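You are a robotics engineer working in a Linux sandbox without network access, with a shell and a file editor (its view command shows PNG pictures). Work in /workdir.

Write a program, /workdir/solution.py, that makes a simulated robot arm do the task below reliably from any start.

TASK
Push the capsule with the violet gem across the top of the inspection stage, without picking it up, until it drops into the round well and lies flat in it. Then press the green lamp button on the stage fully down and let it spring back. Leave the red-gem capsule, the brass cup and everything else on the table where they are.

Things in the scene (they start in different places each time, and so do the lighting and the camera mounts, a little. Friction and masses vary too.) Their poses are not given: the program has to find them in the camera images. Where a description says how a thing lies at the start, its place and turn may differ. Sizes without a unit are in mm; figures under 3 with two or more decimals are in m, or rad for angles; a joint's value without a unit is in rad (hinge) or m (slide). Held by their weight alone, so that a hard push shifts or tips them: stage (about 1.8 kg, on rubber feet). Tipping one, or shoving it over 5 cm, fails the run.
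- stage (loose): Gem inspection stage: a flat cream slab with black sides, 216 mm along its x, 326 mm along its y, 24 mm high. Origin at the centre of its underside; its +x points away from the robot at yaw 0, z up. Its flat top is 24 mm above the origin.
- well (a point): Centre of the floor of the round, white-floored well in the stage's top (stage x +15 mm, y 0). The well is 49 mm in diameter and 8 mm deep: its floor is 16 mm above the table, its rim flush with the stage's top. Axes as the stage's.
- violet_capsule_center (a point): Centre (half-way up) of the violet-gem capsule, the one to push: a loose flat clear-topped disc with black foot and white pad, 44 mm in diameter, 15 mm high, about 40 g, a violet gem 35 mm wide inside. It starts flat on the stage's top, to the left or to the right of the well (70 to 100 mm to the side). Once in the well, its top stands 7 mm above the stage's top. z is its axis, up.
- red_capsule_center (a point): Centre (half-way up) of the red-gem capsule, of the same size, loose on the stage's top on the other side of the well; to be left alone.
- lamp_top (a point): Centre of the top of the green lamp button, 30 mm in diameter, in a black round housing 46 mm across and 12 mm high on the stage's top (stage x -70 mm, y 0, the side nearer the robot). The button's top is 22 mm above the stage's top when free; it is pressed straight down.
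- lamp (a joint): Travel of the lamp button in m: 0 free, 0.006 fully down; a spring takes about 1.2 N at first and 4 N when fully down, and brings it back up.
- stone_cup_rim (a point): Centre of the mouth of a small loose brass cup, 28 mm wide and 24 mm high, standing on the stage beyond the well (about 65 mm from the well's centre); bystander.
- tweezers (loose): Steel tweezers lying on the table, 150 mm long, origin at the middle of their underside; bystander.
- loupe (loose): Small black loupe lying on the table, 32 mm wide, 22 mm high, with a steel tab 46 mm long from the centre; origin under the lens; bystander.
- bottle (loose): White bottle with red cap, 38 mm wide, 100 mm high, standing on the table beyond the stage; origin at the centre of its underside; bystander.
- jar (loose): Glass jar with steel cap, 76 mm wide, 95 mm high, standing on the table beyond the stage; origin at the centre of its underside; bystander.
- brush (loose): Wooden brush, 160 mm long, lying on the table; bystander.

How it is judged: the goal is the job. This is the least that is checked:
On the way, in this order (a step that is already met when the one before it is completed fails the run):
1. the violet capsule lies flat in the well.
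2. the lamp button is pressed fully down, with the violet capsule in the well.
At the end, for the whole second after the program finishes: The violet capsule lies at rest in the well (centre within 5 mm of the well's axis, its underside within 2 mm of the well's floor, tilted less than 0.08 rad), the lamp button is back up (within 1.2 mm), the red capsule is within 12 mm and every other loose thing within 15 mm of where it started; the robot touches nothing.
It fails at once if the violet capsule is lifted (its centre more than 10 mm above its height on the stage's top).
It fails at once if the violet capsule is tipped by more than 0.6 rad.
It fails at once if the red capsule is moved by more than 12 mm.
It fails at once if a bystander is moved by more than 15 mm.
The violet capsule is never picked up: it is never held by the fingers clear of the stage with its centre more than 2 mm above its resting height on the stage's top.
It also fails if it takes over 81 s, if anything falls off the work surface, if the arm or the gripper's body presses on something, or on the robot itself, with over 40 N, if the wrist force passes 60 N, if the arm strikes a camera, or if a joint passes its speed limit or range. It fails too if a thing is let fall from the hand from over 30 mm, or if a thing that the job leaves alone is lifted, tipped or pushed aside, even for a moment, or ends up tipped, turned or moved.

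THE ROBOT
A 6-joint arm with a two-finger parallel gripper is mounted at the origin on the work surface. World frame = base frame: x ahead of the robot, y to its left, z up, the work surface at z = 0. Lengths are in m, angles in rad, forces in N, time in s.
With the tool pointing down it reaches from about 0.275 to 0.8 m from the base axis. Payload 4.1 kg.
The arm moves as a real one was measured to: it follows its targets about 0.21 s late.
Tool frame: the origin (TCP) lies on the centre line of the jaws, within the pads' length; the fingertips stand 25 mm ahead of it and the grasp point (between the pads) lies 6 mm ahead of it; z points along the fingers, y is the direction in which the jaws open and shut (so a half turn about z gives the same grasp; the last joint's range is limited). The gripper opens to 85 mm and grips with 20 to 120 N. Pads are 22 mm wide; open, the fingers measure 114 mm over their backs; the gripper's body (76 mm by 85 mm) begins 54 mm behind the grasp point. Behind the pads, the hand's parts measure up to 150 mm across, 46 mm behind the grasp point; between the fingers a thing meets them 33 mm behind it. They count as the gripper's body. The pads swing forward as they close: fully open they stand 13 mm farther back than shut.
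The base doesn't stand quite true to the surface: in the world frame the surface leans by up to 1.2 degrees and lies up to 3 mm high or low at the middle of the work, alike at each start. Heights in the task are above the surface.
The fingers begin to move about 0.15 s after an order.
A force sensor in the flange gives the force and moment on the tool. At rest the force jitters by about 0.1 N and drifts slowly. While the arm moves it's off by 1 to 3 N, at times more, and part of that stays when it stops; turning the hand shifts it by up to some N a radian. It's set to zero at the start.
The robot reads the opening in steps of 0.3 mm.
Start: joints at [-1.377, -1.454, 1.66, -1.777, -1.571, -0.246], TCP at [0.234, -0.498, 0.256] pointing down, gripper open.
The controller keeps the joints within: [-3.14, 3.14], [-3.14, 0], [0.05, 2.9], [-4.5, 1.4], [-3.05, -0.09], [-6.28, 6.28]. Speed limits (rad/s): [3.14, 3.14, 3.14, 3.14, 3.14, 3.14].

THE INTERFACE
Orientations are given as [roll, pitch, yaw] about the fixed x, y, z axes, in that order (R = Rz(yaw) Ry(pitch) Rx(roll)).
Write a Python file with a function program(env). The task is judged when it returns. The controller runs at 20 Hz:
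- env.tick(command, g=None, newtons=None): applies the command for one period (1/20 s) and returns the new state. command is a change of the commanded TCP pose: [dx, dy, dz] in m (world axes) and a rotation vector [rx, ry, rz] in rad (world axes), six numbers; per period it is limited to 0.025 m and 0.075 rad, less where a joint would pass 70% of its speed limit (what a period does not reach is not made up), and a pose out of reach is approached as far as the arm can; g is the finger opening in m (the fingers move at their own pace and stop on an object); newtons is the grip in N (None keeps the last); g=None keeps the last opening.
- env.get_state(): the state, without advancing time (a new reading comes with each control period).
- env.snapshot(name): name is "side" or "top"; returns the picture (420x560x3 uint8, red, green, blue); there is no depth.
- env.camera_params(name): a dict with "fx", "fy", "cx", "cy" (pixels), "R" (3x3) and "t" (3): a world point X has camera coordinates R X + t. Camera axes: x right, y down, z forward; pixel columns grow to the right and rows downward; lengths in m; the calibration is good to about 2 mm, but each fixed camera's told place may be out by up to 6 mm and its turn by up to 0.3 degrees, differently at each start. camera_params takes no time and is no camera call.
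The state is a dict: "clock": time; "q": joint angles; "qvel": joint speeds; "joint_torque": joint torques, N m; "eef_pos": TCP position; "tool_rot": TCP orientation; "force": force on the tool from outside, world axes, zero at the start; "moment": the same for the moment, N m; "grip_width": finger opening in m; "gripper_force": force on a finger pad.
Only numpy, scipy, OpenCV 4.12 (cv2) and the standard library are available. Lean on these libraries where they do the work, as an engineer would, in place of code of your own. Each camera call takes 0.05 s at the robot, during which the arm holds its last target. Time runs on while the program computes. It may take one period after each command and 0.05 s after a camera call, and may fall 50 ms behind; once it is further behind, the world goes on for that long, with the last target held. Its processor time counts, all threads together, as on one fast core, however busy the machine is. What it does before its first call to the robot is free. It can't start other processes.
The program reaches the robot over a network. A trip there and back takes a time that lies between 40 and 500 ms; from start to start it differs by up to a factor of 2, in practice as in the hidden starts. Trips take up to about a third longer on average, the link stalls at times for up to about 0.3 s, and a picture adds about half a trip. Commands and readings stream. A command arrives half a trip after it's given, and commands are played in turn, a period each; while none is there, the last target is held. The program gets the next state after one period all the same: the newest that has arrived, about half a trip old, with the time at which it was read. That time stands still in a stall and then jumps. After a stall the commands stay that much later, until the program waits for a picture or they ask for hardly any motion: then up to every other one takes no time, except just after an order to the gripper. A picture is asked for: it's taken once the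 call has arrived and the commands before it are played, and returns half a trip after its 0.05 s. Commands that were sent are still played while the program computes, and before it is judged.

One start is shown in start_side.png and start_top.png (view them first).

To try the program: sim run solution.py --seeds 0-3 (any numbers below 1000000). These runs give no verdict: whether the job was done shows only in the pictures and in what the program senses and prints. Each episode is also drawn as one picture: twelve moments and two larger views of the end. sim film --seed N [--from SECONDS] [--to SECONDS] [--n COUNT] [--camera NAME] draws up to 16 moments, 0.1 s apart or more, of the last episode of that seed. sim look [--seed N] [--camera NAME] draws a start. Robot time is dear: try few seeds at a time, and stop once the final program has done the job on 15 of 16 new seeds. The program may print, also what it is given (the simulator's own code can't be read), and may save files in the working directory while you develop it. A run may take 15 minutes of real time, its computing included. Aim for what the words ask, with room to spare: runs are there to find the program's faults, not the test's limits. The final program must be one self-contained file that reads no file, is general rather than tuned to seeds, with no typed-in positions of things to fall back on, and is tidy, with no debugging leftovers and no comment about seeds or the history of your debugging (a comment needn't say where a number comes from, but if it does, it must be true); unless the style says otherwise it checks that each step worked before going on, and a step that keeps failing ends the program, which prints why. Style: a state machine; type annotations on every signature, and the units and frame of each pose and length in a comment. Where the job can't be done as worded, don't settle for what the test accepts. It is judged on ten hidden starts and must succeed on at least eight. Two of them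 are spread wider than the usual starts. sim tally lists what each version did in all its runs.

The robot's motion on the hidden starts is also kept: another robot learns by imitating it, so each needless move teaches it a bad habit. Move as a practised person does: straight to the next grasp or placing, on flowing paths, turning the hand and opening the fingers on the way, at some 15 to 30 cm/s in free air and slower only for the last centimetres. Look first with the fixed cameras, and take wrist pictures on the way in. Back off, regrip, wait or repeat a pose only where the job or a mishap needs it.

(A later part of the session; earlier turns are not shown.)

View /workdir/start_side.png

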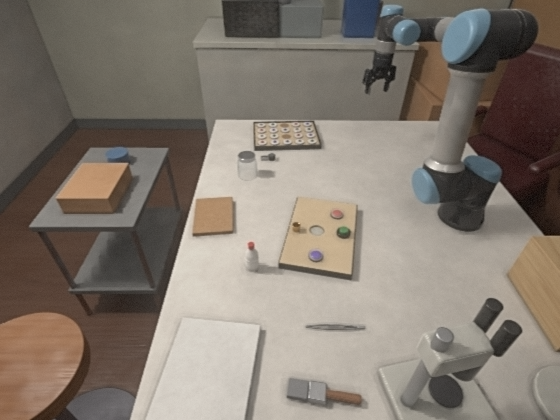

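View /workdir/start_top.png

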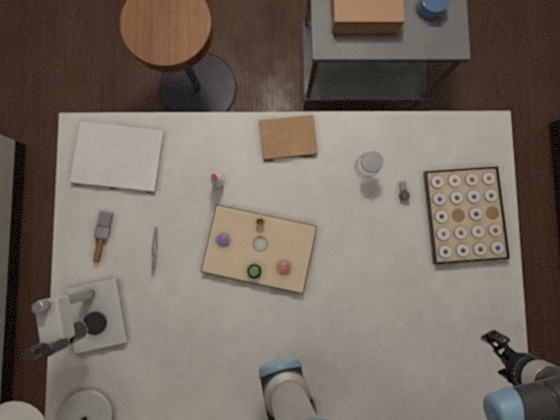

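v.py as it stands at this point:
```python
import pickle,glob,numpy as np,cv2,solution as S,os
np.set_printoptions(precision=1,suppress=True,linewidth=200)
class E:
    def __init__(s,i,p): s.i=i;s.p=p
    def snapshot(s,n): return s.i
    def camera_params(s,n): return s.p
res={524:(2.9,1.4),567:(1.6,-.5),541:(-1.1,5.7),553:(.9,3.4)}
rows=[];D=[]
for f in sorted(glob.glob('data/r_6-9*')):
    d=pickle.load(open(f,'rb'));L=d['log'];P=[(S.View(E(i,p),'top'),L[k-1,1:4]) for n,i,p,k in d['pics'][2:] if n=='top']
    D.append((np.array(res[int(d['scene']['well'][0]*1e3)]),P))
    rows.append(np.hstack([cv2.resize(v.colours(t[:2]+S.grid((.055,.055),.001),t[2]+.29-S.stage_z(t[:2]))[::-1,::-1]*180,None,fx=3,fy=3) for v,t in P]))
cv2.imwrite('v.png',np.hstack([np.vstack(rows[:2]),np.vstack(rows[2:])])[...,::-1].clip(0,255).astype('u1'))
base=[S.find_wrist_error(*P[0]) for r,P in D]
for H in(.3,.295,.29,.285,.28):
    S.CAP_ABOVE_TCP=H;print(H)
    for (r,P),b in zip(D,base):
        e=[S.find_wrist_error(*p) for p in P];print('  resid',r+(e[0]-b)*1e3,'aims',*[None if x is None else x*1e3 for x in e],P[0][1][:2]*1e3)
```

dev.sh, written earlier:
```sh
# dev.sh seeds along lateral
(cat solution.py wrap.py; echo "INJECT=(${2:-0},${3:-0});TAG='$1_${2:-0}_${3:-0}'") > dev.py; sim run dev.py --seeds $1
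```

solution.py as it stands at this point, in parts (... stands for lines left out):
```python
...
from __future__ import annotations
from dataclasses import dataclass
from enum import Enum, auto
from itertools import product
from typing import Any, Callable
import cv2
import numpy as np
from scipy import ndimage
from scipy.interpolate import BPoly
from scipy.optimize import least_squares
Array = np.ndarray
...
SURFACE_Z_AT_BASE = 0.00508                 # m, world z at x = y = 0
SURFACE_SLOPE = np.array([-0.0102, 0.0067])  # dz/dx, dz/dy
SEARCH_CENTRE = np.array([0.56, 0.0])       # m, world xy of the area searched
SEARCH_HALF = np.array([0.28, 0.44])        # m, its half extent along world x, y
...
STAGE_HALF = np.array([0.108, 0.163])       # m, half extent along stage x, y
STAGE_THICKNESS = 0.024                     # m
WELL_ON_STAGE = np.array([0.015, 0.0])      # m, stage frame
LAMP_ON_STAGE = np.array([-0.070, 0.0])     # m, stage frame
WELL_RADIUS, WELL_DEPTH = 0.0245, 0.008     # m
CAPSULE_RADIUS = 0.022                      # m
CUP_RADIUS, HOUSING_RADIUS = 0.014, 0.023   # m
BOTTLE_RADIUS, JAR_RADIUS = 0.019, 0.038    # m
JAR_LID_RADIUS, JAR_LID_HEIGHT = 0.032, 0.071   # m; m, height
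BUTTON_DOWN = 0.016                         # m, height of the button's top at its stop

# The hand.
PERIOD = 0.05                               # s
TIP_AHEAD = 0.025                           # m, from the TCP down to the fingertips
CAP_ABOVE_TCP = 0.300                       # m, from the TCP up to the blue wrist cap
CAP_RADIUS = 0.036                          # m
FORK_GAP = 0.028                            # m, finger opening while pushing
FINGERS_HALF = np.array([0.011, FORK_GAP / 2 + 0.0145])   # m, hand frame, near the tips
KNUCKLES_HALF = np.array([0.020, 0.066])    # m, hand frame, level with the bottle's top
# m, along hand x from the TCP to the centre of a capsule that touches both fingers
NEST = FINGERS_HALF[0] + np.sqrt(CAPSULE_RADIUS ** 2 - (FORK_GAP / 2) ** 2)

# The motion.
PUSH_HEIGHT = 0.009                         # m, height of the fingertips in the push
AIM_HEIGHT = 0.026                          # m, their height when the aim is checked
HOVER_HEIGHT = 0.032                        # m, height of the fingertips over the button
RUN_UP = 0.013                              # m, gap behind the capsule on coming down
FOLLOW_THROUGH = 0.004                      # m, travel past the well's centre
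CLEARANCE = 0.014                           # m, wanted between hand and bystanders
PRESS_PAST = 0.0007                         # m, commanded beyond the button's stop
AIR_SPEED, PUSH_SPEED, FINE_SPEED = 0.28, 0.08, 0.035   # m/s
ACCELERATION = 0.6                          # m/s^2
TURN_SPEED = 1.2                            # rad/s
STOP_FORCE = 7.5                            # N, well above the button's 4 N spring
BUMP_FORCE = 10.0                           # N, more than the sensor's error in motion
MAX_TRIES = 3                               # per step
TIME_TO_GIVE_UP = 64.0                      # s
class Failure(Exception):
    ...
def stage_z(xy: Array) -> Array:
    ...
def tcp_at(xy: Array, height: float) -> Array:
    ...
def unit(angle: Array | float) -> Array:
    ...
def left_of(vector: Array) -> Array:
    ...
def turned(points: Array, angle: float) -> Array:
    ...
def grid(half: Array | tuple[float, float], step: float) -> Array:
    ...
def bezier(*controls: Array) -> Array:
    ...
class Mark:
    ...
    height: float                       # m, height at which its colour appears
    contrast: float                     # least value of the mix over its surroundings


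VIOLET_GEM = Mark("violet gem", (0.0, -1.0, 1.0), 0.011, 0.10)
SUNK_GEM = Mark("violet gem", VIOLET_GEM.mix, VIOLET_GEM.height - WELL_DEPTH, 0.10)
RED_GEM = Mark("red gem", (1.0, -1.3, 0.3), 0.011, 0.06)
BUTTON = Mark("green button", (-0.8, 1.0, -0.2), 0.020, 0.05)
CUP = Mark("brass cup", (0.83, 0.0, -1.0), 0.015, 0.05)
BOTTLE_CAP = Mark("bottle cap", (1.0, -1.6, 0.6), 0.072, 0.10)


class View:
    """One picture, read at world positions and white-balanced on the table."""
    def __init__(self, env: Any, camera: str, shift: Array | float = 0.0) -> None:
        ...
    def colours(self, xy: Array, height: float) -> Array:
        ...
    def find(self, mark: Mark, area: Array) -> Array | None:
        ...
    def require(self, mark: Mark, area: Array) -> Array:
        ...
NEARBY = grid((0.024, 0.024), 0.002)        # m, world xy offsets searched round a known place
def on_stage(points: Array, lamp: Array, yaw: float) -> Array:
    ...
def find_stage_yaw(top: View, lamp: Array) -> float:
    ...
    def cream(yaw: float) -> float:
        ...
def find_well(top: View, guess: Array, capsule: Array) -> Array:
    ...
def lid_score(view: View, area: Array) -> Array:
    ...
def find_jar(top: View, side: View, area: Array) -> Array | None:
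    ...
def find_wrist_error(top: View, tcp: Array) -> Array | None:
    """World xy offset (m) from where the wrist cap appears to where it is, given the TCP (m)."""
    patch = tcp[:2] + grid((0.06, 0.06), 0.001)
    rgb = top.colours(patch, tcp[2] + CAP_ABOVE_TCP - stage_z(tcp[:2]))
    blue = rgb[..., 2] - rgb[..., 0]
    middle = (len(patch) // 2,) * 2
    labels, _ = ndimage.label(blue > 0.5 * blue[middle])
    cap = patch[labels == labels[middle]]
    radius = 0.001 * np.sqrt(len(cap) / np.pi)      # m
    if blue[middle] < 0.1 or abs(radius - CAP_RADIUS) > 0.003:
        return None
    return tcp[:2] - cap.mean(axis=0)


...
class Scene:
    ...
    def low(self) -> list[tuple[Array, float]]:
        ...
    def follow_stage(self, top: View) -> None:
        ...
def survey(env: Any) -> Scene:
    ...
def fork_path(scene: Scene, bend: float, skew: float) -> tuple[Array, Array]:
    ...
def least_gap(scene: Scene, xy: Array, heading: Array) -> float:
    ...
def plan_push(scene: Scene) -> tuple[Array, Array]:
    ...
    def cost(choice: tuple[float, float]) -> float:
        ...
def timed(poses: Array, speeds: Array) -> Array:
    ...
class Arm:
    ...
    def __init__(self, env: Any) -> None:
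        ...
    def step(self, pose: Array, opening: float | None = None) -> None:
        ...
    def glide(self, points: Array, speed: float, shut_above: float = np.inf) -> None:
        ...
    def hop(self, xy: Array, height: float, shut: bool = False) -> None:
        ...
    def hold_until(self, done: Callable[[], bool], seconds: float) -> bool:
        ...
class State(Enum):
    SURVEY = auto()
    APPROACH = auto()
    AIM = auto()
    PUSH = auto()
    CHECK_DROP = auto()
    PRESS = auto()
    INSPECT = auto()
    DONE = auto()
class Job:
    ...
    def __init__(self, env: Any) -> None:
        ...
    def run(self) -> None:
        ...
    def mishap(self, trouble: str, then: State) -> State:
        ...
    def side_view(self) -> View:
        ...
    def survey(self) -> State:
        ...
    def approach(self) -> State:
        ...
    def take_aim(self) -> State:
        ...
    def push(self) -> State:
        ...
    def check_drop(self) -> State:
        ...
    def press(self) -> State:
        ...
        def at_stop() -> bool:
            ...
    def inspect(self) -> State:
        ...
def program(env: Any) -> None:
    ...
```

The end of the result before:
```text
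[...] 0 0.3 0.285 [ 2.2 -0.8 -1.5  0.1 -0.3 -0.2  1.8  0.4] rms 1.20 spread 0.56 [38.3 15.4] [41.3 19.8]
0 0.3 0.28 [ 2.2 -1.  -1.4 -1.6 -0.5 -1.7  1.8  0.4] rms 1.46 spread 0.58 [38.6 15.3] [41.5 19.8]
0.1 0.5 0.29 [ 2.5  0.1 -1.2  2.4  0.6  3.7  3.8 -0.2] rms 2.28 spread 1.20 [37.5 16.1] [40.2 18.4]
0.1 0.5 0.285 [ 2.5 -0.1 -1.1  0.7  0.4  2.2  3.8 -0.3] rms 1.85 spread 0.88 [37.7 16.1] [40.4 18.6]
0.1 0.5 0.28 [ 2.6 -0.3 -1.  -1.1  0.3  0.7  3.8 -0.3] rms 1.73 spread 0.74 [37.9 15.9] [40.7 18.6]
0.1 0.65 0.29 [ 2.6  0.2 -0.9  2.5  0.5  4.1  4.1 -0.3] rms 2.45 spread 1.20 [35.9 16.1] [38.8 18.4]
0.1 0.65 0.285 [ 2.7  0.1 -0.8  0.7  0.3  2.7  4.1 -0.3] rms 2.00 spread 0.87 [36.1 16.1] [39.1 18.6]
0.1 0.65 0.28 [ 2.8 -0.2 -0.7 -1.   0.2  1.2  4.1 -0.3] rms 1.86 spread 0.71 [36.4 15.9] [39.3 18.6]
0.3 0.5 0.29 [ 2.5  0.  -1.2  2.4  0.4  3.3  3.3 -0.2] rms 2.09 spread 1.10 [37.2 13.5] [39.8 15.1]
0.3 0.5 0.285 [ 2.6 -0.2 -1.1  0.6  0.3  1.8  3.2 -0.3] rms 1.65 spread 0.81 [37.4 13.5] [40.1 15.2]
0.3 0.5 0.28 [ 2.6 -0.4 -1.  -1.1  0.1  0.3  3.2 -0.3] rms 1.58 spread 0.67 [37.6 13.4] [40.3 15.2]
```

```bash
cd /workdir; python3 - <<'E'
s=open('solution.py').read()
def rep(a,b):
    global s
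    assert s.count(a)==1,(s.count(a),a); s=s.replace(a,b)
rep("CAP_ABOVE_TCP = 0.300                       # m, from the TCP up to the blue wrist cap","CAP_ABOVE_TCP = 0.285                       # m, from the TCP up to the blue wrist cap")
rep("CAP_RADIUS = 0.036                          # m","CAP_RADIUS = 0.039                          # m, as it appears from above")
rep("blue = rgb[..., 2] - rgb[..., 0]","blue = rgb[..., 1] - rgb[..., 0]     # green over red tells the cap from the violet gem")
rep("blue > 0.5 * blue","blue > 0.33 * blue");rep("blue[middle] < 0.1 or abs(radius - CAP_RADIUS) > 0.003","blue[middle] < 0.05 or abs(radius - CAP_RADIUS) > 0.004")
rep("-0.2), 0.020,","-0.2), 0.0185,");rep("FOLLOW_THROUGH = 0.004","FOLLOW_THROUGH = 0.005")
open('solution.py','w').write(s)
E
for s in 2 74 25 71 101; do sh dev.sh $s; done; sim film --seed 74 --from 2.5 --to 10 --n 16
```

```text
seed 2: ran (12.7 s, 0.05 s of it while the program computed)
  peaks (forces smoothed over 0.04 s; joint_speed as a share of its limit): {'wrist_N': 9.75, 'joint_speed': 0.39}
  printed:
    cap-well [-28.3 -64.6] well [626.9 -66.9] side_shift [ -3.8 -13.8] aim [-5.4 -0.4] to go [ 0.   0.  -0.3] gap 28
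      t=7.2 side violet gem 0.003 [-0.7 -1. ]
      t=10.2 top brass cup 0.015 [-0.1 -0.1]
      t=10.2 top violet gem 0.003 [0.3 1.2]
      t=10.2 side violet gem 0.003 [-0.6 -1. ]
      t=10.2 side green button 0.018 [0.1 0.1]
    DONE
    push force [2.  2.1 0.8]
    peak fz [-5.1 -0.1  8.7] height 15.69
seed 2 drawn, picture: /workdir/pics/film_14_2.png
1 run
seed 74: ran (13.37 s)
  peaks (forces smoothed over 0.04 s; joint_speed as a share of its limit): {'wrist_N': 9.92, 'joint_speed': 0.38}
  printed:
    cap-well [36.7 83.5] well [619.8  88.9] side_shift [-8.9 -8.9] aim [2.  4.7] to go [ 0.   0.  -0.4] gap 16
      t=8.5 side violet gem 0.003 [-1.   0.2]
      t=11.2 top brass cup 0.015 [-0.8 -0.5]
      t=11.2 top violet gem 0.003 [-0.7  0.7]
      t=11.2 side violet gem 0.003 [-1.1  0.1]
      t=11.2 side green button 0.018 [0.2 0.7]
    DONE
    push force [1.9 2.4 1.2]
    peak fz [-4.8  0.4  9. ] height 15.7
seed 74 drawn, picture: /workdir/pics/film_15_74.png
1 run
seed 25: ran (12.8 s, 0.05 s of it while the program computed)
  peaks (forces smoothed over 0.04 s; joint_speed as a share of its limit): {'wrist_N': 12.07, 'joint_speed': 0.17}
  printed:
    cap-well [ 41.6 -88.7] well [551.8 -58.4] side_shift [-1.3 -5.5] aim [2.3 1.1] to go [ 0.   0.  -0.4] gap 14
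      t=7.6 side violet gem 0.003 [1.  0.4]
      t=10.4 top brass cup 0.015 [-0.1 -0.1]
      t=10.4 top violet gem 0.003 [1.  0.9]
      t=10.4 side violet gem 0.003 [1.1 0.4]
      t=10.4 side green button 0.018 [ 0.1 -0.1]
    DONE
    push force [1.7 1.2 1.9]
    peak fz [-5.9  2.3 11.8] height 15.65
seed 25 drawn, picture: /workdir/pics/film_16_25.png
1 run
seed 71: ran (14.28 s, 0.05 s of it while the program computed)
  peaks (forces smoothed over 0.04 s; joint_speed as a share of its limit): {'wrist_N': 11.89, 'joint_speed': 0.24}
  printed:
    cap-well [-83.   71.5] well [556.   77.6] side_shift [-5.   3.7] aim [ 3.5 -2.4] to go [ 0.   0.  -0.2] gap 15
      t=8.6 side violet gem 0.003 [-0.2  0.7]
      t=11.7 top brass cup 0.015 [ 0.3 -0. ]
      t=11.7 top violet gem 0.003 [-0.2  0.9]
      t=11.7 side violet gem 0.003 [-0.2  0.8]
      t=11.7 side green button 0.018 [0.5 0.1]
    DONE
    push force [1.6 1.3 1.6]
    peak fz [-5.1  0.8 10.5] height 15.65
seed 71 drawn, picture: /workdir/pics/film_17_71.png
1 run
seed 101: ran (13.19 s)
  peaks (forces smoothed over 0.04 s; joint_speed as a share of its limit): {'wrist_N': 11.34, 'joint_speed': 0.17}
  printed:
    cap-well [ 40.5 -95.5] well [571.  -42.5] side_shift [-0.6  2.9] aim [0.9 1.1] to go [ 0.   0.  -0.2] gap 15
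      t=7.8 side violet gem 0.003 [ 0.2 -1.1]
      t=10.7 top brass cup 0.015 [0.2 0.1]
      t=10.7 top violet gem 0.003 [ 0.1 -0.6]
      t=10.7 side violet gem 0.003 [ 0.2 -1.1]
      t=10.7 side green button 0.018 [0.2 0.3]
    DONE
    push force [1.8 1.4 1.3]
    peak fz [-4.6  2.3 10.5] height 15.66
seed 101 drawn, picture: /workdir/pics/film_18_101.png
1 run
picture: /workdir/pics/part_1_74.png
```

View /workdir/pics/part_1_74.png

```bash
cd /workdir; sim tally | tail -8; cat > v.py <<'E'
import pickle,glob,numpy as np,solution as S
np.set_printoptions(precision=1,suppress=True,linewidth=200)
d=pickle.load(open(glob.glob('data/r_25_*')[0],'rb'));L=d['log'];w=d['scene']['well']
v=np.r_[0,np.linalg.norm(np.diff(L[:,1:4],axis=0),axis=1)*2e3]
print(np.c_[L[:,0],v,(L[:,4:6]-w)*1e3,(L[:,6]-S.tcp_at(L[:,4:6],0)[:,2])*1e3,L[:,7:10],L[:,10]*1e3][::3])
E
python3 v.py; cat solution.py
```

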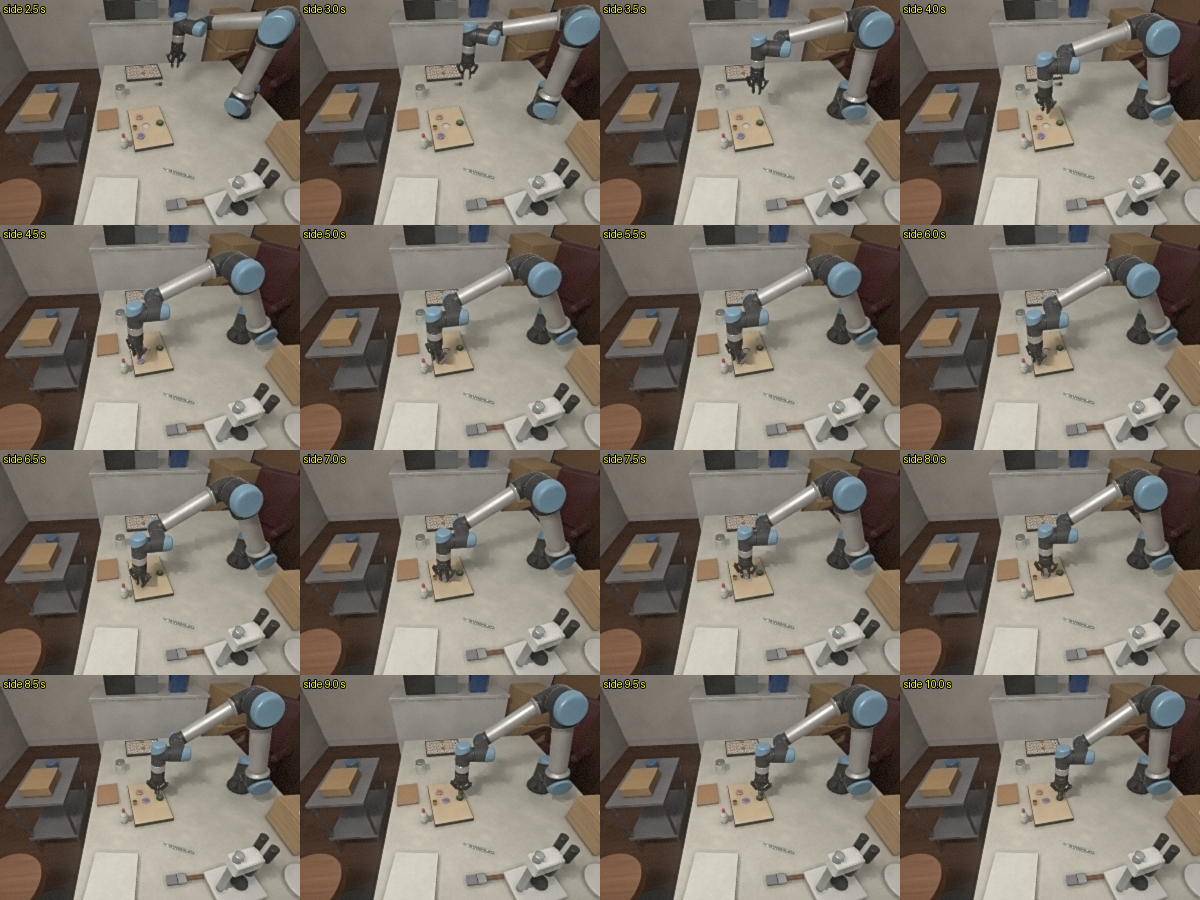

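```text
version 4, dev.py: 4 runs, on seeds 2-5; peak wrist force 13 N, highest fall 4 mm, largest shift of a thing to be left alone 9 mm
version 5, dev.py: 4 runs, on seeds 6-9; peak wrist force 12 N, highest fall 1 mm, largest shift of a thing to be left alone 0 mm
version 6, dev.py: 1 runs, on seeds 2; peak wrist force 10 N, highest fall 1 mm, largest shift of a thing to be left alone 0 mm
version 7, dev.py: 1 runs, on seeds 74; peak wrist force 10 N, highest fall 1 mm, largest shift of a thing to be left alone 0 mm
version 8, dev.py: 1 runs, on seeds 25; peak wrist force 12 N, highest fall 0 mm, largest shift of a thing to be left alone 0 mm
version 9, dev.py: 1 runs, on seeds 71; peak wrist force 12 N, highest fall 1 mm, largest shift of a thing to be left alone 0 mm
version 10, dev.py: 1 runs, on seeds 101; peak wrist force 11 N, highest fall 1 mm, largest shift of a thing to be left alone 0 mm
The program as it stands hasn't run.
[[   0.9    0.  -317.6 -439.2  208.    -0.     0.    -0.2   85.5]
 [   1.1    6.2 -317.6 -439.2  207.9    0.1   -0.2   -0.1   85.5]
 [   1.2   16.3 -317.6 -439.2  208.    -0.    -0.2    0.1   85.5]
 [   1.3   25.2 -316.5 -438.3  207.9   -1.4    0.2   -0.3   79.8]
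 [   1.5   28.  -311.  -433.8  207.9   -1.7   -0.9    2.3   57.7]
 [   1.6   28.  -298.4 -423.5  207.7   -1.4    0.3    0.6   34.8]
 [   1.8   28.  -276.5 -405.9  207.    -2.1   -0.5    0.9   28. ]
 [   2.    28.  -245.8 -380.9  205.2   -1.5    1.1    1.5   28. ]
 [   2.1   28.  -214.3 -355.1  202.3    0.1   -0.3    1.3   28. ]
 [   2.2   28.  -185.9 -331.6  198.6   -1.1   -0.6    2.    28. ]
 [   2.4   28.  -150.4 -302.3  192.4    0.    -1.     1.2   28. ]
 [   2.5   28.  -120.4 -277.5  185.6   -1.3    0.5    0.6   28. ]
 [   2.7   28.   -87.2 -250.   176.1   -0.8   -0.6    0.3   28. ]
 [   2.9   27.9  -57.9 -225.7  165.5   -0.8   -1.3    0.8   28. ]
 [   3.    24.6  -25.8 -199.2  150.7   -1.6   -0.7    0.3   28. ]
 [   3.1   15.7    0.1 -177.7  135.     0.     0.7    0.4   28. ]
 [   3.3    6.8   29.8 -153.1  109.8   -0.9    0.4    1.    28. ]
 [   3.5    1.8   49.5 -136.5   83.8    0.     0.4    0.4   28. ]
 [   3.6    1.7   61.3 -126.1   58.2    0.9    0.5    0.1   28. ]
 [   3.8    0.4   66.2 -121.6   40.4   -0.5    0.9   -0.    28. ]
 [   4.4    2.    68.2 -119.9   26.1   -1.    -0.5    1.6   28. ]
 [   4.5    7.7   68.2 -119.9   26.    -0.7    0.1    1.7   28. ]
 [   4.7    5.4   68.2 -119.9   25.9   -0.9    0.1    1.6   28. ]
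 [   4.8    7.9   68.7 -119.7   23.8   -1.1    0.2    1.3   28. ]
 [   5.     8.    68.8 -118.1   16.6   -1.1   -0.3    1.4   28. ]
 [   5.1    8.    65.8 -113.8   11.2   -1.3   -1.1    1.5   28. ]
 [   5.3    8.    59.7 -107.     9.5   -0.3   -0.4    1.6   28. ]
 [   5.4    8.    52.3  -99.5    9.2    0.4    0.3   -0.2   28. ]
 [   5.6    8.    44.7  -91.4    9.1   -1.3   -0.2    0.4   28. ]
 [   5.7    8.    36.4  -81.5    9.1   -0.5   -0.1    1.5   28. ]
 [   5.9    6.8   30.1  -72.9    9.1   -1.     0.3    1.8   28. ]
 [   6.     3.5   23.7  -63.     9.1   -1.2    0.3    0.8   28. ]
 [   6.2    3.5   17.7  -52.     9.1   -1.     1.1    1.5   28. ]
 [   6.3    3.1   13.2  -42.6    9.1   -0.6    0.8    0.8   28. ]
 [   6.5    0.1   10.3  -35.7    9.    -1.1   -0.     1.4   28. ]
 [   6.6    2.1    8.1  -29.5    9.1   -1.2   -0.1    0.3   28. ]
 [   6.8   10.3    6.9  -24.9    9.    -1.7    1.2    0.7   28. ]
 [   6.9   19.2    6.3  -22.4    9.1   -1.2    0.4    1.2   28. ]
 [   7.1   23.     5.9  -21.6   11.    -1.1    0.9    0.4   28. ]
 [   7.2   14.5    2.5  -20.4   18.6    0.5   -0.2    1.2   28. ]
 [   7.4    5.2  -11.6  -15.6   31.3   -0.3   -0.7    0.3    7.1]
 [   7.5    0.2  -38.5   -6.3   40.1   -0.5    0.7    1.7    0. ]
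 [   8.2    1.6  -80.9    8.2   32.2   -0.5    0.8    1.1    0. ]
 [   8.3    3.5  -81.1    8.3   32.    -0.4    1.1    1.3    0. ]
 [   8.5    3.5  -81.2    8.3   31.9   -0.3    1.1    1.6    0. ]
 [   8.6    2.5  -81.1    8.3   30.4   -1.3    0.6    0.7    0. ]
 [   8.8    0.   -81.2    8.3   26.5   -0.8    0.4    1.3    0. ]
 [   8.9    0.   -81.2    8.3   21.7   -0.3    0.2    2.1    0. ]
 [   9.1    0.   -81.2    8.3   17.9   -1.7    0.9    4.     0. ]
 [   9.2    0.   -81.2    8.3   16.1   -1.7    1.3    4.8    0. ]
 [   9.4    0.8  -81.2    8.3   15.7   -4.7    2.1    9.8    0. ]
 [   9.5    7.2  -81.1    8.3   15.7   -5.7    2.3   11.4    0. ]
 [   9.7   16.4  -81.1    8.3   15.7   -5.9    2.3   11.8    0. ]
 [   9.8   21.1  -81.2    8.3   16.2   -1.7    0.7    3.9    0. ]
 [  10.    13.   -82.2    8.3   21.9    0.3    0.3    1.2   -0. ]
 [  10.1    4.   -88.5    8.1   36.9   -0.3    0.8    0.     0. ]
 [  10.3    0.  -103.5    7.5   59.5   -0.5    1.     0.9    0. ]
 [  10.4    0.  -119.     7.2   76.9   -1.5    0.3    1.3    0. ]]
"""Push the violet capsule into the stage's well, then press the lamp button.

The half-open fingers form a fork that centres the capsule as it pushes it. The
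fingertips travel below the top of a capsule on the stage but above the top of one
in the well, so the fork lets go by itself when the capsule drops. The top camera's
calibration error is larger than the well's clearance, so on the way down one picture
of the robot's own wrist measures that error, and the push is corrected by it.

Units are m, rad, N and s. Frames:
  world  the robot's base frame; "xy" is a world (x, y) and a "pose" is the TCP's
         world (x, y, z, yaw) with the tool pointing down;
  stage  origin at the slab's centre, +x from the lamp towards the well;
  hand   origin at the TCP, +x the way the fork faces, y the way the jaws open.
A "height" is measured up from the stage's top.
"""
from __future__ import annotations

from dataclasses import dataclass
from enum import Enum, auto
from itertools import product
from typing import Any, Callable

import cv2
import numpy as np
from scipy import ndimage
from scipy.interpolate import BPoly
from scipy.optimize import least_squares

Array = np.ndarray

# The work surface as a plane in the world frame, measured by touch with this arm.
SURFACE_Z_AT_BASE = 0.00508                 # m, world z at x = y = 0
SURFACE_SLOPE = np.array([-0.0102, 0.0067])  # dz/dx, dz/dy
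SEARCH_CENTRE = np.array([0.56, 0.0])       # m, world xy of the area searched
SEARCH_HALF = np.array([0.28, 0.44])        # m, its half extent along world x, y

# The things.
STAGE_HALF = np.array([0.108, 0.163])       # m, half extent along stage x, y
STAGE_THICKNESS = 0.024                     # m
WELL_ON_STAGE = np.array([0.015, 0.0])      # m, stage frame
LAMP_ON_STAGE = np.array([-0.070, 0.0])     # m, stage frame
WELL_RADIUS, WELL_DEPTH = 0.0245, 0.008     # m
CAPSULE_RADIUS = 0.022                      # m
CUP_RADIUS, HOUSING_RADIUS = 0.014, 0.023   # m
BOTTLE_RADIUS, JAR_RADIUS = 0.019, 0.038    # m
JAR_LID_RADIUS, JAR_LID_HEIGHT = 0.032, 0.071   # m; m, height
BUTTON_DOWN = 0.016                         # m, height of the button's top at its stop

# The hand.
PERIOD = 0.05                               # s
TIP_AHEAD = 0.025                           # m, from the TCP down to the fingertips
CAP_ABOVE_TCP = 0.285                       # m, from the TCP up to the blue wrist cap
CAP_RADIUS = 0.039                          # m, as it appears from above
FORK_GAP = 0.028                            # m, finger opening while pushing
FINGERS_HALF = np.array([0.011, FORK_GAP / 2 + 0.0145])   # m, hand frame, near the tips
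KNUCKLES_HALF = np.array([0.020, 0.066])    # m, hand frame, level with the bottle's top
# m, along hand x from the TCP to the centre of a capsule that touches both fingers
NEST = FINGERS_HALF[0] + np.sqrt(CAPSULE_RADIUS ** 2 - (FORK_GAP / 2) ** 2)

# The motion.
PUSH_HEIGHT = 0.009                         # m, height of the fingertips in the push
AIM_HEIGHT = 0.026                          # m, their height when the aim is checked
HOVER_HEIGHT = 0.032                        # m, height of the fingertips over the button
RUN_UP = 0.013                              # m, gap behind the capsule on coming down
FOLLOW_THROUGH = 0.005                      # m, travel past the well's centre
CLEARANCE = 0.014                           # m, wanted between hand and bystanders
PRESS_PAST = 0.0007                         # m, commanded beyond the button's stop
AIR_SPEED, PUSH_SPEED, FINE_SPEED = 0.28, 0.08, 0.035   # m/s
ACCELERATION = 0.6                          # m/s^2
TURN_SPEED = 1.2                            # rad/s
STOP_FORCE = 7.5                            # N, well above the button's 4 N spring
BUMP_FORCE = 10.0                           # N, more than the sensor's error in motion
MAX_TRIES = 3                               # per step
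TIME_TO_GIVE_UP = 64.0                      # s


class Failure(Exception):
    """The job cannot go on; the message says why."""


# ---------------------------------------------------------------- geometry

def stage_z(xy: Array) -> Array:
    """World z (m) of the stage's top at world xy (m)."""
    return SURFACE_Z_AT_BASE + xy @ SURFACE_SLOPE + STAGE_THICKNESS


def tcp_at(xy: Array, height: float) -> Array:
    """World TCP position(s) (m) that put the fingertips at a height (m) over xy (m)."""
    return np.concatenate([xy, (stage_z(xy) + height + TIP_AHEAD)[..., None]], axis=-1)


def unit(angle: Array | float) -> Array:
    """Unit vector(s) in the plane at an angle (rad) from +x."""
    return np.stack([np.cos(angle), np.sin(angle)], axis=-1)


def left_of(vector: Array) -> Array:
    """Plane vector(s) turned by a quarter turn anticlockwise."""
    return vector[..., ::-1] * [-1.0, 1.0]


def turned(points: Array, angle: float) -> Array:
    """Plane points (m) turned about their frame's origin by an angle (rad)."""
    return points * np.cos(angle) + left_of(points) * np.sin(angle)


def grid(half: Array | tuple[float, float], step: float) -> Array:
    """Plane points (m), step (m) apart, filling a rectangle of half extent half (m)."""
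    axes = [np.linspace(-h, h, round(2 * h / step) + 1) for h in half]
    return np.stack(np.meshgrid(*axes, indexing="ij"), axis=-1)


def bezier(*controls: Array) -> Array:
    """Points along a Bezier curve, in the control points' own units and frame."""
    return BPoly(np.array(controls)[:, None], [0, 1])(np.linspace(0, 1, 60))


# ---------------------------------------------------------------- vision

@dataclass(frozen=True)
class Mark:
    """A round coloured patch."""
    name: str
    mix: tuple[float, float, float]     # weights of red, green, blue that bring it out
    height: float                       # m, height at which its colour appears
    contrast: float                     # least value of the mix over its surroundings


VIOLET_GEM = Mark("violet gem", (0.0, -1.0, 1.0), 0.011, 0.10)
SUNK_GEM = Mark("violet gem", VIOLET_GEM.mix, VIOLET_GEM.height - WELL_DEPTH, 0.10)
RED_GEM = Mark("red gem", (1.0, -1.3, 0.3), 0.011, 0.06)
BUTTON = Mark("green button", (-0.8, 1.0, -0.2), 0.0185, 0.05)
CUP = Mark("brass cup", (0.83, 0.0, -1.0), 0.015, 0.05)
BOTTLE_CAP = Mark("bottle cap", (1.0, -1.6, 0.6), 0.072, 0.10)


class View:
    """One picture, read at world positions and white-balanced on the table."""

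    def __init__(self, env: Any, camera: str, shift: Array | float = 0.0) -> None:
        """shift (m, world xy) is added to positions to make them agree with the top camera."""
        self.camera = camera
        self.shift = shift
        self.image = env.snapshot(camera).astype(np.float32)
        self.params = env.camera_params(camera)
        table = self.colours(SEARCH_CENTRE + grid(SEARCH_HALF, 0.01), -STAGE_THICKNESS)
        self.image /= np.median(table, axis=(0, 1))

    def colours(self, xy: Array, height: float) -> Array:
        """Colours seen at a 2-D array of world xy (m) at one height (m)."""
        p = self.params
        world = np.dstack([xy - self.shift, stage_z(xy) + height])
        seen = world @ p["R"].T + p["t"]
        pixels = seen[..., :2] / seen[..., 2:] * [p["fx"], p["fy"]] + [p["cx"], p["cy"]]
        return cv2.remap(self.image, pixels.astype(np.float32), None, cv2.INTER_LINEAR)

    def find(self, mark: Mark, area: Array) -> Array | None:
        """World xy (m) of the mark's centre within a grid of world xy (m), if it is there."""
        step = np.linalg.norm(area[0, 1] - area[0, 0])
        score = ndimage.gaussian_filter(self.colours(area, mark.height) @ mark.mix, 0.007 / step)
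        patch = area.reshape(-1, 2)[score.argmax()] + grid((0.035, 0.035), 0.001)
        score = self.colours(patch, mark.height) @ mark.mix
        score -= np.median(score)
        middle = (len(patch) // 2,) * 2
        peak = score[middle]
        if peak < mark.contrast:
            return None
        labels, _ = ndimage.label(score > 0.4 * peak)
        mass = (labels == labels[middle]) * (np.minimum(score, 0.8 * peak) - 0.4 * peak)
        return np.average(patch.reshape(-1, 2), axis=0, weights=mass.ravel())

    def require(self, mark: Mark, area: Array) -> Array:
        """As find(), for a mark that has to be there."""
        xy = self.find(mark, area)
        if xy is None:
            raise Failure(f"the {self.camera} camera does not show the {mark.name}")
        return xy


NEARBY = grid((0.024, 0.024), 0.002)        # m, world xy offsets searched round a known place


def on_stage(points: Array, lamp: Array, yaw: float) -> Array:
    """World xy (m) of stage-frame points (m), given the lamp's world xy (m) and stage yaw (rad)."""
    return lamp + turned(points - LAMP_ON_STAGE, yaw)


def find_stage_yaw(top: View, lamp: Array) -> float:
    """The stage's rough world yaw (rad): the turn about the lamp's xy (m) that covers most cream."""
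    slab = grid(STAGE_HALF - 0.004, 0.008)

    def cream(yaw: float) -> float:
        rgb = top.colours(on_stage(slab, lamp, yaw), 0.0)
        return np.clip((rgb[..., 0] - rgb[..., 2]) / (rgb.sum(axis=-1) + 0.1), 0.0, 0.05).mean()

    return max(np.arange(-1.2, 1.2, 0.025), key=cream)


def find_well(top: View, guess: Array, capsule: Array) -> Array:
    """World xy (m) of the well, from the dark line of its wall near a guess (m, world xy).

    The part of the wall next to the capsule (m, world xy) is left out.
    """
    spokes = unit(np.linspace(0, 2 * np.pi, 48, endpoint=False))[:, None]
    radii = WELL_RADIUS + np.arange(-0.011, 0.009, 0.0005)[:, None]
    centre = guess
    for _ in range(3):
        points = centre + spokes * radii
        grey = top.colours(points, 0.0).mean(axis=-1)
        dip = ndimage.gaussian_filter1d(grey, 4, order=2, mode="nearest").argmax(axis=1)
        wall = points[np.arange(len(points)), dip]
        wall = wall[np.linalg.norm(wall - capsule, axis=1) > CAPSULE_RADIUS + 0.006]
        if len(wall) < 12:
            return guess
        fit = least_squares(lambda c: np.linalg.norm(wall - c[:2], axis=1) - c[2],
                            [*centre, WELL_RADIUS], loss="cauchy", f_scale=0.001)
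        centre = fit.x[:2]
    if np.median(np.abs(fit.fun)) > 0.0015 or np.linalg.norm(centre - guess) > 0.010:
< truncated lines 286-309 >
... find_wrist_error(top: View, tcp: Array) -> Array | None:
    """World xy offset (m) from where the wrist cap appears to where it is, given the TCP (m)."""
    patch = tcp[:2] + grid((0.06, 0.06), 0.001)
    rgb = top.colours(patch, tcp[2] + CAP_ABOVE_TCP - stage_z(tcp[:2]))
    blue = rgb[..., 1] - rgb[..., 0]     # green over red tells the cap from the violet gem
    middle = (len(patch) // 2,) * 2
    labels, _ = ndimage.label(blue > 0.33 * blue[middle])
    cap = patch[labels == labels[middle]]
    radius = 0.001 * np.sqrt(len(cap) / np.pi)      # m
    if blue[middle] < 0.05 or abs(radius - CAP_RADIUS) > 0.004:
        return None
    return tcp[:2] - cap.mean(axis=0)


@dataclass
class Scene:
    """The things as the top camera places them; every position is a world xy (m)."""
    capsule: Array
    well: Array
    lamp: Array
    cup: Array
    red: Array
    slab: Array                         # grid of points over the stage's top
    tall: list[tuple[Array, float]]     # centre, radius (m) of what the knuckles could hit
    side_shift: Array                   # m, world xy; see View

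    def low(self) -> list[tuple[Array, float]]:
        """Centre (m, world xy) and radius (m) of what the fingers could hit."""
        return [(self.lamp, HOUSING_RADIUS), (self.cup, CUP_RADIUS), (self.red, CAPSULE_RADIUS)]

    def follow_stage(self, top: View) -> None:
        """If the stage has slipped, as the cup riding on it shows, move what is on it along."""
        cup = top.find(CUP, self.cup + NEARBY)
        if cup is not None and np.linalg.norm(cup - self.cup) > 0.002:
            slip = cup - self.cup       # m, world xy
            for points in (self.well, self.lamp, self.cup, self.red, self.slab):
                points += slip


def survey(env: Any) -> Scene:
    """Find everything in the top picture, and line the side camera up with it."""
    top, side = View(env, "top"), View(env, "side")
    lamp = top.require(BUTTON, SEARCH_CENTRE + grid(SEARCH_HALF, 0.004))
    yaw = find_stage_yaw(top, lamp)
    slab = on_stage(grid(STAGE_HALF - 0.010, 0.003), lamp, yaw)
    capsule = top.require(VIOLET_GEM, slab)
    well = find_well(top, on_stage(WELL_ON_STAGE, lamp, yaw), capsule)

    beyond_well = on_stage(grid((0.025, 0.045), 0.002) + [0.078, 0.0], lamp, yaw)
    beyond_stage = on_stage(grid((0.120, 0.360), 0.003) + [0.200, 0.0], lamp, yaw)
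    tall = [(top.find(BOTTLE_CAP, beyond_stage), BOTTLE_RADIUS),
            (find_jar(top, side, beyond_stage), JAR_RADIUS)]
    side_shift = (capsule - side.require(VIOLET_GEM, capsule + NEARBY)
                  + lamp - side.require(BUTTON, lamp + NEARBY)) / 2
    return Scene(capsule, well, lamp, top.require(CUP, beyond_well), top.require(RED_GEM, slab),
                 slab, [(xy, radius) for xy, radius in tall if xy is not None], side_shift)


# ---------------------------------------------------------------- planning

def fork_path(scene: Scene, bend: float, skew: float) -> tuple[Array, Array]:
    """The TCP's world xy (m) and the fork's world heading (rad) along one push.

    bend (m) bows the capsule's track to its left; skew (rad) turns the fork off the track.
    """
    ahead = (scene.well - scene.capsule) / np.linalg.norm(scene.well - scene.capsule)
    middle = (scene.capsule + scene.well) / 2 + 2 * bend * left_of(ahead)
    track = bezier(scene.capsule, middle, scene.well)
    course = np.unwrap(np.angle(np.gradient(track, axis=0) @ [1, 1j]))
    steps = np.linspace(0.1, 1.0, 10)[:, None]
    track = np.vstack([track[0] - RUN_UP * steps[::-1] * unit(course[0] + skew), track,
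                       track[-1] + FOLLOW_THROUGH * steps * unit(course[-1])])
    heading = np.pad(course, len(steps), mode="edge") + skew
    return track - NEST * unit(heading), heading


def least_gap(scene: Scene, xy: Array, heading: Array) -> float:
    """Least gap (m) from hand or capsule to a bystander along world xy (m) and heading (rad)."""
    facing = unit(heading)
    gaps = [np.linalg.norm(centre - xy - NEST * facing, axis=1) - CAPSULE_RADIUS - radius
            for centre, radius in scene.low()]
    for things, half in ((scene.low(), FINGERS_HALF), (scene.tall, KNUCKLES_HALF)):
        for centre, radius in things:
            in_hand = np.einsum("nj,knj->nk", centre - xy, [facing, left_of(facing)])
            gaps.append(np.linalg.norm(np.maximum(np.abs(in_hand) - half, 0), axis=1) - radius)
    return float(np.min(gaps))


def plan_push(scene: Scene) -> tuple[Array, Array]:
    """The plainest fork_path() that keeps clear of the bystanders."""
    distance = np.linalg.norm(scene.well - scene.capsule)   # m

    def cost(choice: tuple[float, float]) -> float:
        shortfall = max(CLEARANCE - least_gap(scene, *fork_path(scene, *choice)), 0.0)
        return shortfall + 0.2 * abs(choice[0]) + 0.005 * abs(choice[1])

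    choices = product(distance * np.linspace(-0.14, 0.14, 5), np.linspace(-0.4, 0.4, 9))
    path = fork_path(scene, *min(choices, key=cost))
    if least_gap(scene, *path) < 0.0:
        raise Failure("there is no room to push the capsule without hitting something")
    return path


def timed(poses: Array, speeds: Array) -> Array:
    """One pose per period, from rest to rest, along poses with a speed limit (m/s) at each."""
    moves = np.diff(poses, axis=0)
    lengths = np.maximum(np.linalg.norm(moves[:, :3], axis=1), 1e-6)    # m
    travel = np.append(0.0, np.cumsum(lengths))                         # m
    limits = np.concatenate([[0.0], speeds[1:-1], [0.0]])
    speeds = np.sqrt(np.min(limits ** 2 + 2 * ACCELERATION * np.abs(travel[:, None] - travel), 1))
    spans = np.maximum(2 * lengths / (speeds[1:] + speeds[:-1]), np.abs(moves[:, 3]) / TURN_SPEED)
    times = np.append(0.0, np.cumsum(spans))
    clock = np.arange(-PERIOD, times[-1] + 3 * PERIOD, PERIOD)
    samples = np.column_stack([np.interp(clock, times, column) for column in poses.T])
    return ndimage.uniform_filter1d(samples, 3, axis=0, mode="nearest")[1:]


# ---------------------------------------------------------------- the arm

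class Arm:
    """Streams poses to the controller and keeps the newest state."""

    def __init__(self, env: Any) -> None:
        self.env = env
        self.state = env.get_state()
        self.pose = np.append(self.state["eef_pos"], self.state["tool_rot"][2])   # commanded

    def step(self, pose: Array, opening: float | None = None) -> None:
        """Command a pose, and a finger opening (m), for one period."""
        dx, dy, dz, dyaw = pose - self.pose
        self.state = self.env.tick([dx, dy, dz, 0.0, 0.0, dyaw], opening, 20.0)
        self.pose = pose

    def glide(self, points: Array, speed: float, shut_above: float = np.inf) -> None:
        """Follow world TCP positions (m) at speed (m/s), shutting the fingers above a world z (m)."""
        poses = np.column_stack([points, np.full(len(points), self.pose[3])])
        for pose in timed(poses, np.full(len(poses), speed)):
            self.step(pose, 0.0 if pose[2] > shut_above else None)

    def hop(self, xy: Array, height: float, shut: bool = False) -> None:
        """Rise clear of the things on the stage and arc over to a height (m) at world xy (m)."""
        start = self.pose[:3]
        rise = np.append(start[:2], max(start[2], tcp_at(start[:2], 0.05)[2]))
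        arc = bezier(start, rise, tcp_at(xy, max(height, 0.05)), tcp_at(xy, height))
        self.glide(arc, AIR_SPEED, tcp_at(start[:2], 0.025)[2] if shut else np.inf)

    def hold_until(self, done: Callable[[], bool], seconds: float) -> bool:
        """Hold the pose until done() or for at most seconds (s); returns done()."""
        for _ in range(round(seconds / PERIOD)):
            if done():
                break
            self.step(self.pose)
        return done()


# ---------------------------------------------------------------- the job

class State(Enum):
    SURVEY = auto()
    APPROACH = auto()
    AIM = auto()
    PUSH = auto()
    CHECK_DROP = auto()
    PRESS = auto()
    INSPECT = auto()
    DONE = auto()


class Job:
    """The state machine: each state's method does its step and returns the next state."""

    def __init__(self, env: Any) -> None:
        self.env = env
        self.arm = Arm(env)
        self.scene: Scene
        self.tries = dict.fromkeys(State, 0)
        self.trouble = ""                   # what last went wrong
        self.pressed = False
        self.aim = np.zeros(2)              # m, world xy from the Scene's places to the true ones
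        self.push_poses = np.empty((0, 4))  # the planned push, before the aim is added

    def run(self) -> None:
        steps = {State.SURVEY: self.survey, State.APPROACH: self.approach,
                 State.AIM: self.take_aim, State.PUSH: self.push,
                 State.CHECK_DROP: self.check_drop, State.PRESS: self.press,
                 State.INSPECT: self.inspect}
        state = State.SURVEY
        while state is not State.DONE:
            self.tries[state] += 1
            if state in (State.SURVEY, State.APPROACH, State.PRESS):
                if self.tries[state] > MAX_TRIES:
                    raise Failure(f"after {MAX_TRIES} tries, {self.trouble}")
                if self.arm.state["clock"] > TIME_TO_GIVE_UP:
                    raise Failure(f"time has run out; {self.trouble}")
            state = steps[state]()

    def mishap(self, trouble: str, then: State) -> State:
        self.trouble = trouble
        print(f"Mishap: {trouble}.")
        return then

    def side_view(self) -> View:
        return View(self.env, "side", self.scene.side_shift)

    def survey(self) -> State:
        """Find the things while the arm is still out of the pictures."""
        try:
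            self.scene = survey(self.env)
        except Failure as failure:
            return self.mishap(str(failure), State.SURVEY)
        return State.APPROACH

    def approach(self) -> State:
        """Swoop down to just above the start of the push, turning and setting the fork on the way."""
        arm = self.arm
        xy, heading = plan_push(self.scene)
        yaw = heading + np.pi * np.round((arm.pose[3] - heading[0]) / np.pi)
        self.push_poses = np.column_stack([tcp_at(xy, PUSH_HEIGHT), yaw])

        start, behind = arm.pose[:3], xy[0] + self.aim
        halfway = np.append((start[:2] + behind) / 2, start[2])
        above = np.append(behind, min(start[2], tcp_at(behind, 0.15)[2]))
        swoop = bezier(start, halfway, above, tcp_at(behind, AIM_HEIGHT))
        share = np.minimum(np.linspace(0.0, 1.3, len(swoop)), 1.0)
        swoop_yaw = arm.pose[3] + (yaw[0] - arm.pose[3]) * share ** 2 * (3 - 2 * share)
        speeds = np.where(swoop[:, 2] < swoop[-1, 2] + 0.010, FINE_SPEED, AIR_SPEED)
        for pose in timed(np.column_stack([swoop, swoop_yaw]), speeds):
            arm.step(pose, FORK_GAP)
        return State.AIM

    def take_aim(self) -> State:
        """Measure the top camera's error on the wrist, right where the work is."""
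        top = View(self.env, "top")
        error = find_wrist_error(top, self.env.get_state()["eef_pos"])
        if error is None:
            return self.mishap("the wrist is not seen, so the aim stays as it is", State.PUSH)
        self.aim = error
        return State.PUSH

    def push(self) -> State:
        """Dip behind the capsule and push it over the well, in one motion."""
        arm = self.arm
        self.pressed = False
        level = self.push_poses + np.append(self.aim, [0.0, 0.0])
        dip = bezier(arm.pose, level[0] + [0.0, 0.0, 0.008, 0.0], level[0], level[4])
        poses = np.vstack([dip, level[5:]])
        to_go = np.linalg.norm(poses[:, :3] - poses[-1, :3], axis=1)    # m
        speeds = np.where(to_go < FOLLOW_THROUGH + 0.012, FINE_SPEED, PUSH_SPEED)
        speeds[len(dip)] = FINE_SPEED
        free_force = arm.state["force"]
        for pose in timed(poses, speeds):
            arm.step(pose)
            if np.linalg.norm(arm.state["force"] - free_force) > BUMP_FORCE:
                return self.mishap("the hand bumped into something", State.INSPECT)
        return State.CHECK_DROP

    def check_drop(self) -> State:
        """Go on to the button, and from there see whether the capsule has dropped."""
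        self.arm.hop(self.scene.lamp + self.aim, HOVER_HEIGHT, shut=True)
        gem = self.side_view().find(SUNK_GEM, self.scene.slab)
        if gem is None or np.linalg.norm(gem - self.scene.well) > 0.005:
            return self.mishap("the capsule is not seen in the well", State.INSPECT)
        return State.PRESS

    def press(self) -> State:
        """Press with shut fingers until the force shows that the button is at its stop."""
        arm = self.arm
        xy = self.scene.lamp + self.aim     # m, world
        if np.linalg.norm(arm.pose[:2] - xy) > 0.001:
            arm.hop(xy, HOVER_HEIGHT, shut=True)
        free_force = self.env.get_state()["force"][2]

        def at_stop() -> bool:
            return arm.state["force"][2] - free_force > STOP_FORCE

        for depth in PRESS_PAST * np.arange(1, 4):      # m, past the expected stop
            arm.glide(np.linspace(arm.pose[:3], tcp_at(xy, BUTTON_DOWN - depth), 20), FINE_SPEED)
            if arm.hold_until(at_stop, 1.8):
                break
        else:
            return self.mishap("the button's stop was not felt", State.INSPECT)
        if arm.state["eef_pos"][2] > tcp_at(xy, BUTTON_DOWN + 0.002)[2]:
            return self.mishap("the button stuck before it was fully down", State.INSPECT)
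        self.pressed = True
        return State.INSPECT

    def inspect(self) -> State:
        """Withdraw out of both cameras' way and see what is left to do."""
        arm, scene = self.arm, self.scene
        arm.hop(scene.lamp - [0.05, 0.0], 0.09)
        arm.hold_until(lambda: np.linalg.norm(arm.state["eef_pos"] - arm.pose[:3]) < 0.02, 2.0)
        top, side = View(self.env, "top"), self.side_view()
        scene.follow_stage(top)

        gem = top.require(SUNK_GEM, scene.slab)
        miss = gem - scene.well             # m, world xy
        parallax = side.require(SUNK_GEM, scene.slab) - gem     # m; grows with the gem's height
        if np.linalg.norm(miss) > 0.0045 or np.linalg.norm(parallax) > 0.003:
            scene.capsule = top.require(VIOLET_GEM, scene.slab)
            return self.mishap("the capsule does not lie flat in the well", State.APPROACH)
        if not self.pressed:
            return State.PRESS
        button = side.require(BUTTON, scene.lamp + NEARBY)
        if np.linalg.norm(button - scene.lamp) > 0.0045:
            return self.mishap("the button has not sprung back", State.PRESS)
        return State.DONE


def program(env: Any) -> None:
    try:
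        Job(env).run()
        print("Done: the capsule lies in the well; the button was pressed and is back up.")
    except Failure as failure:
        print(f"Stopped: {failure}.")
```

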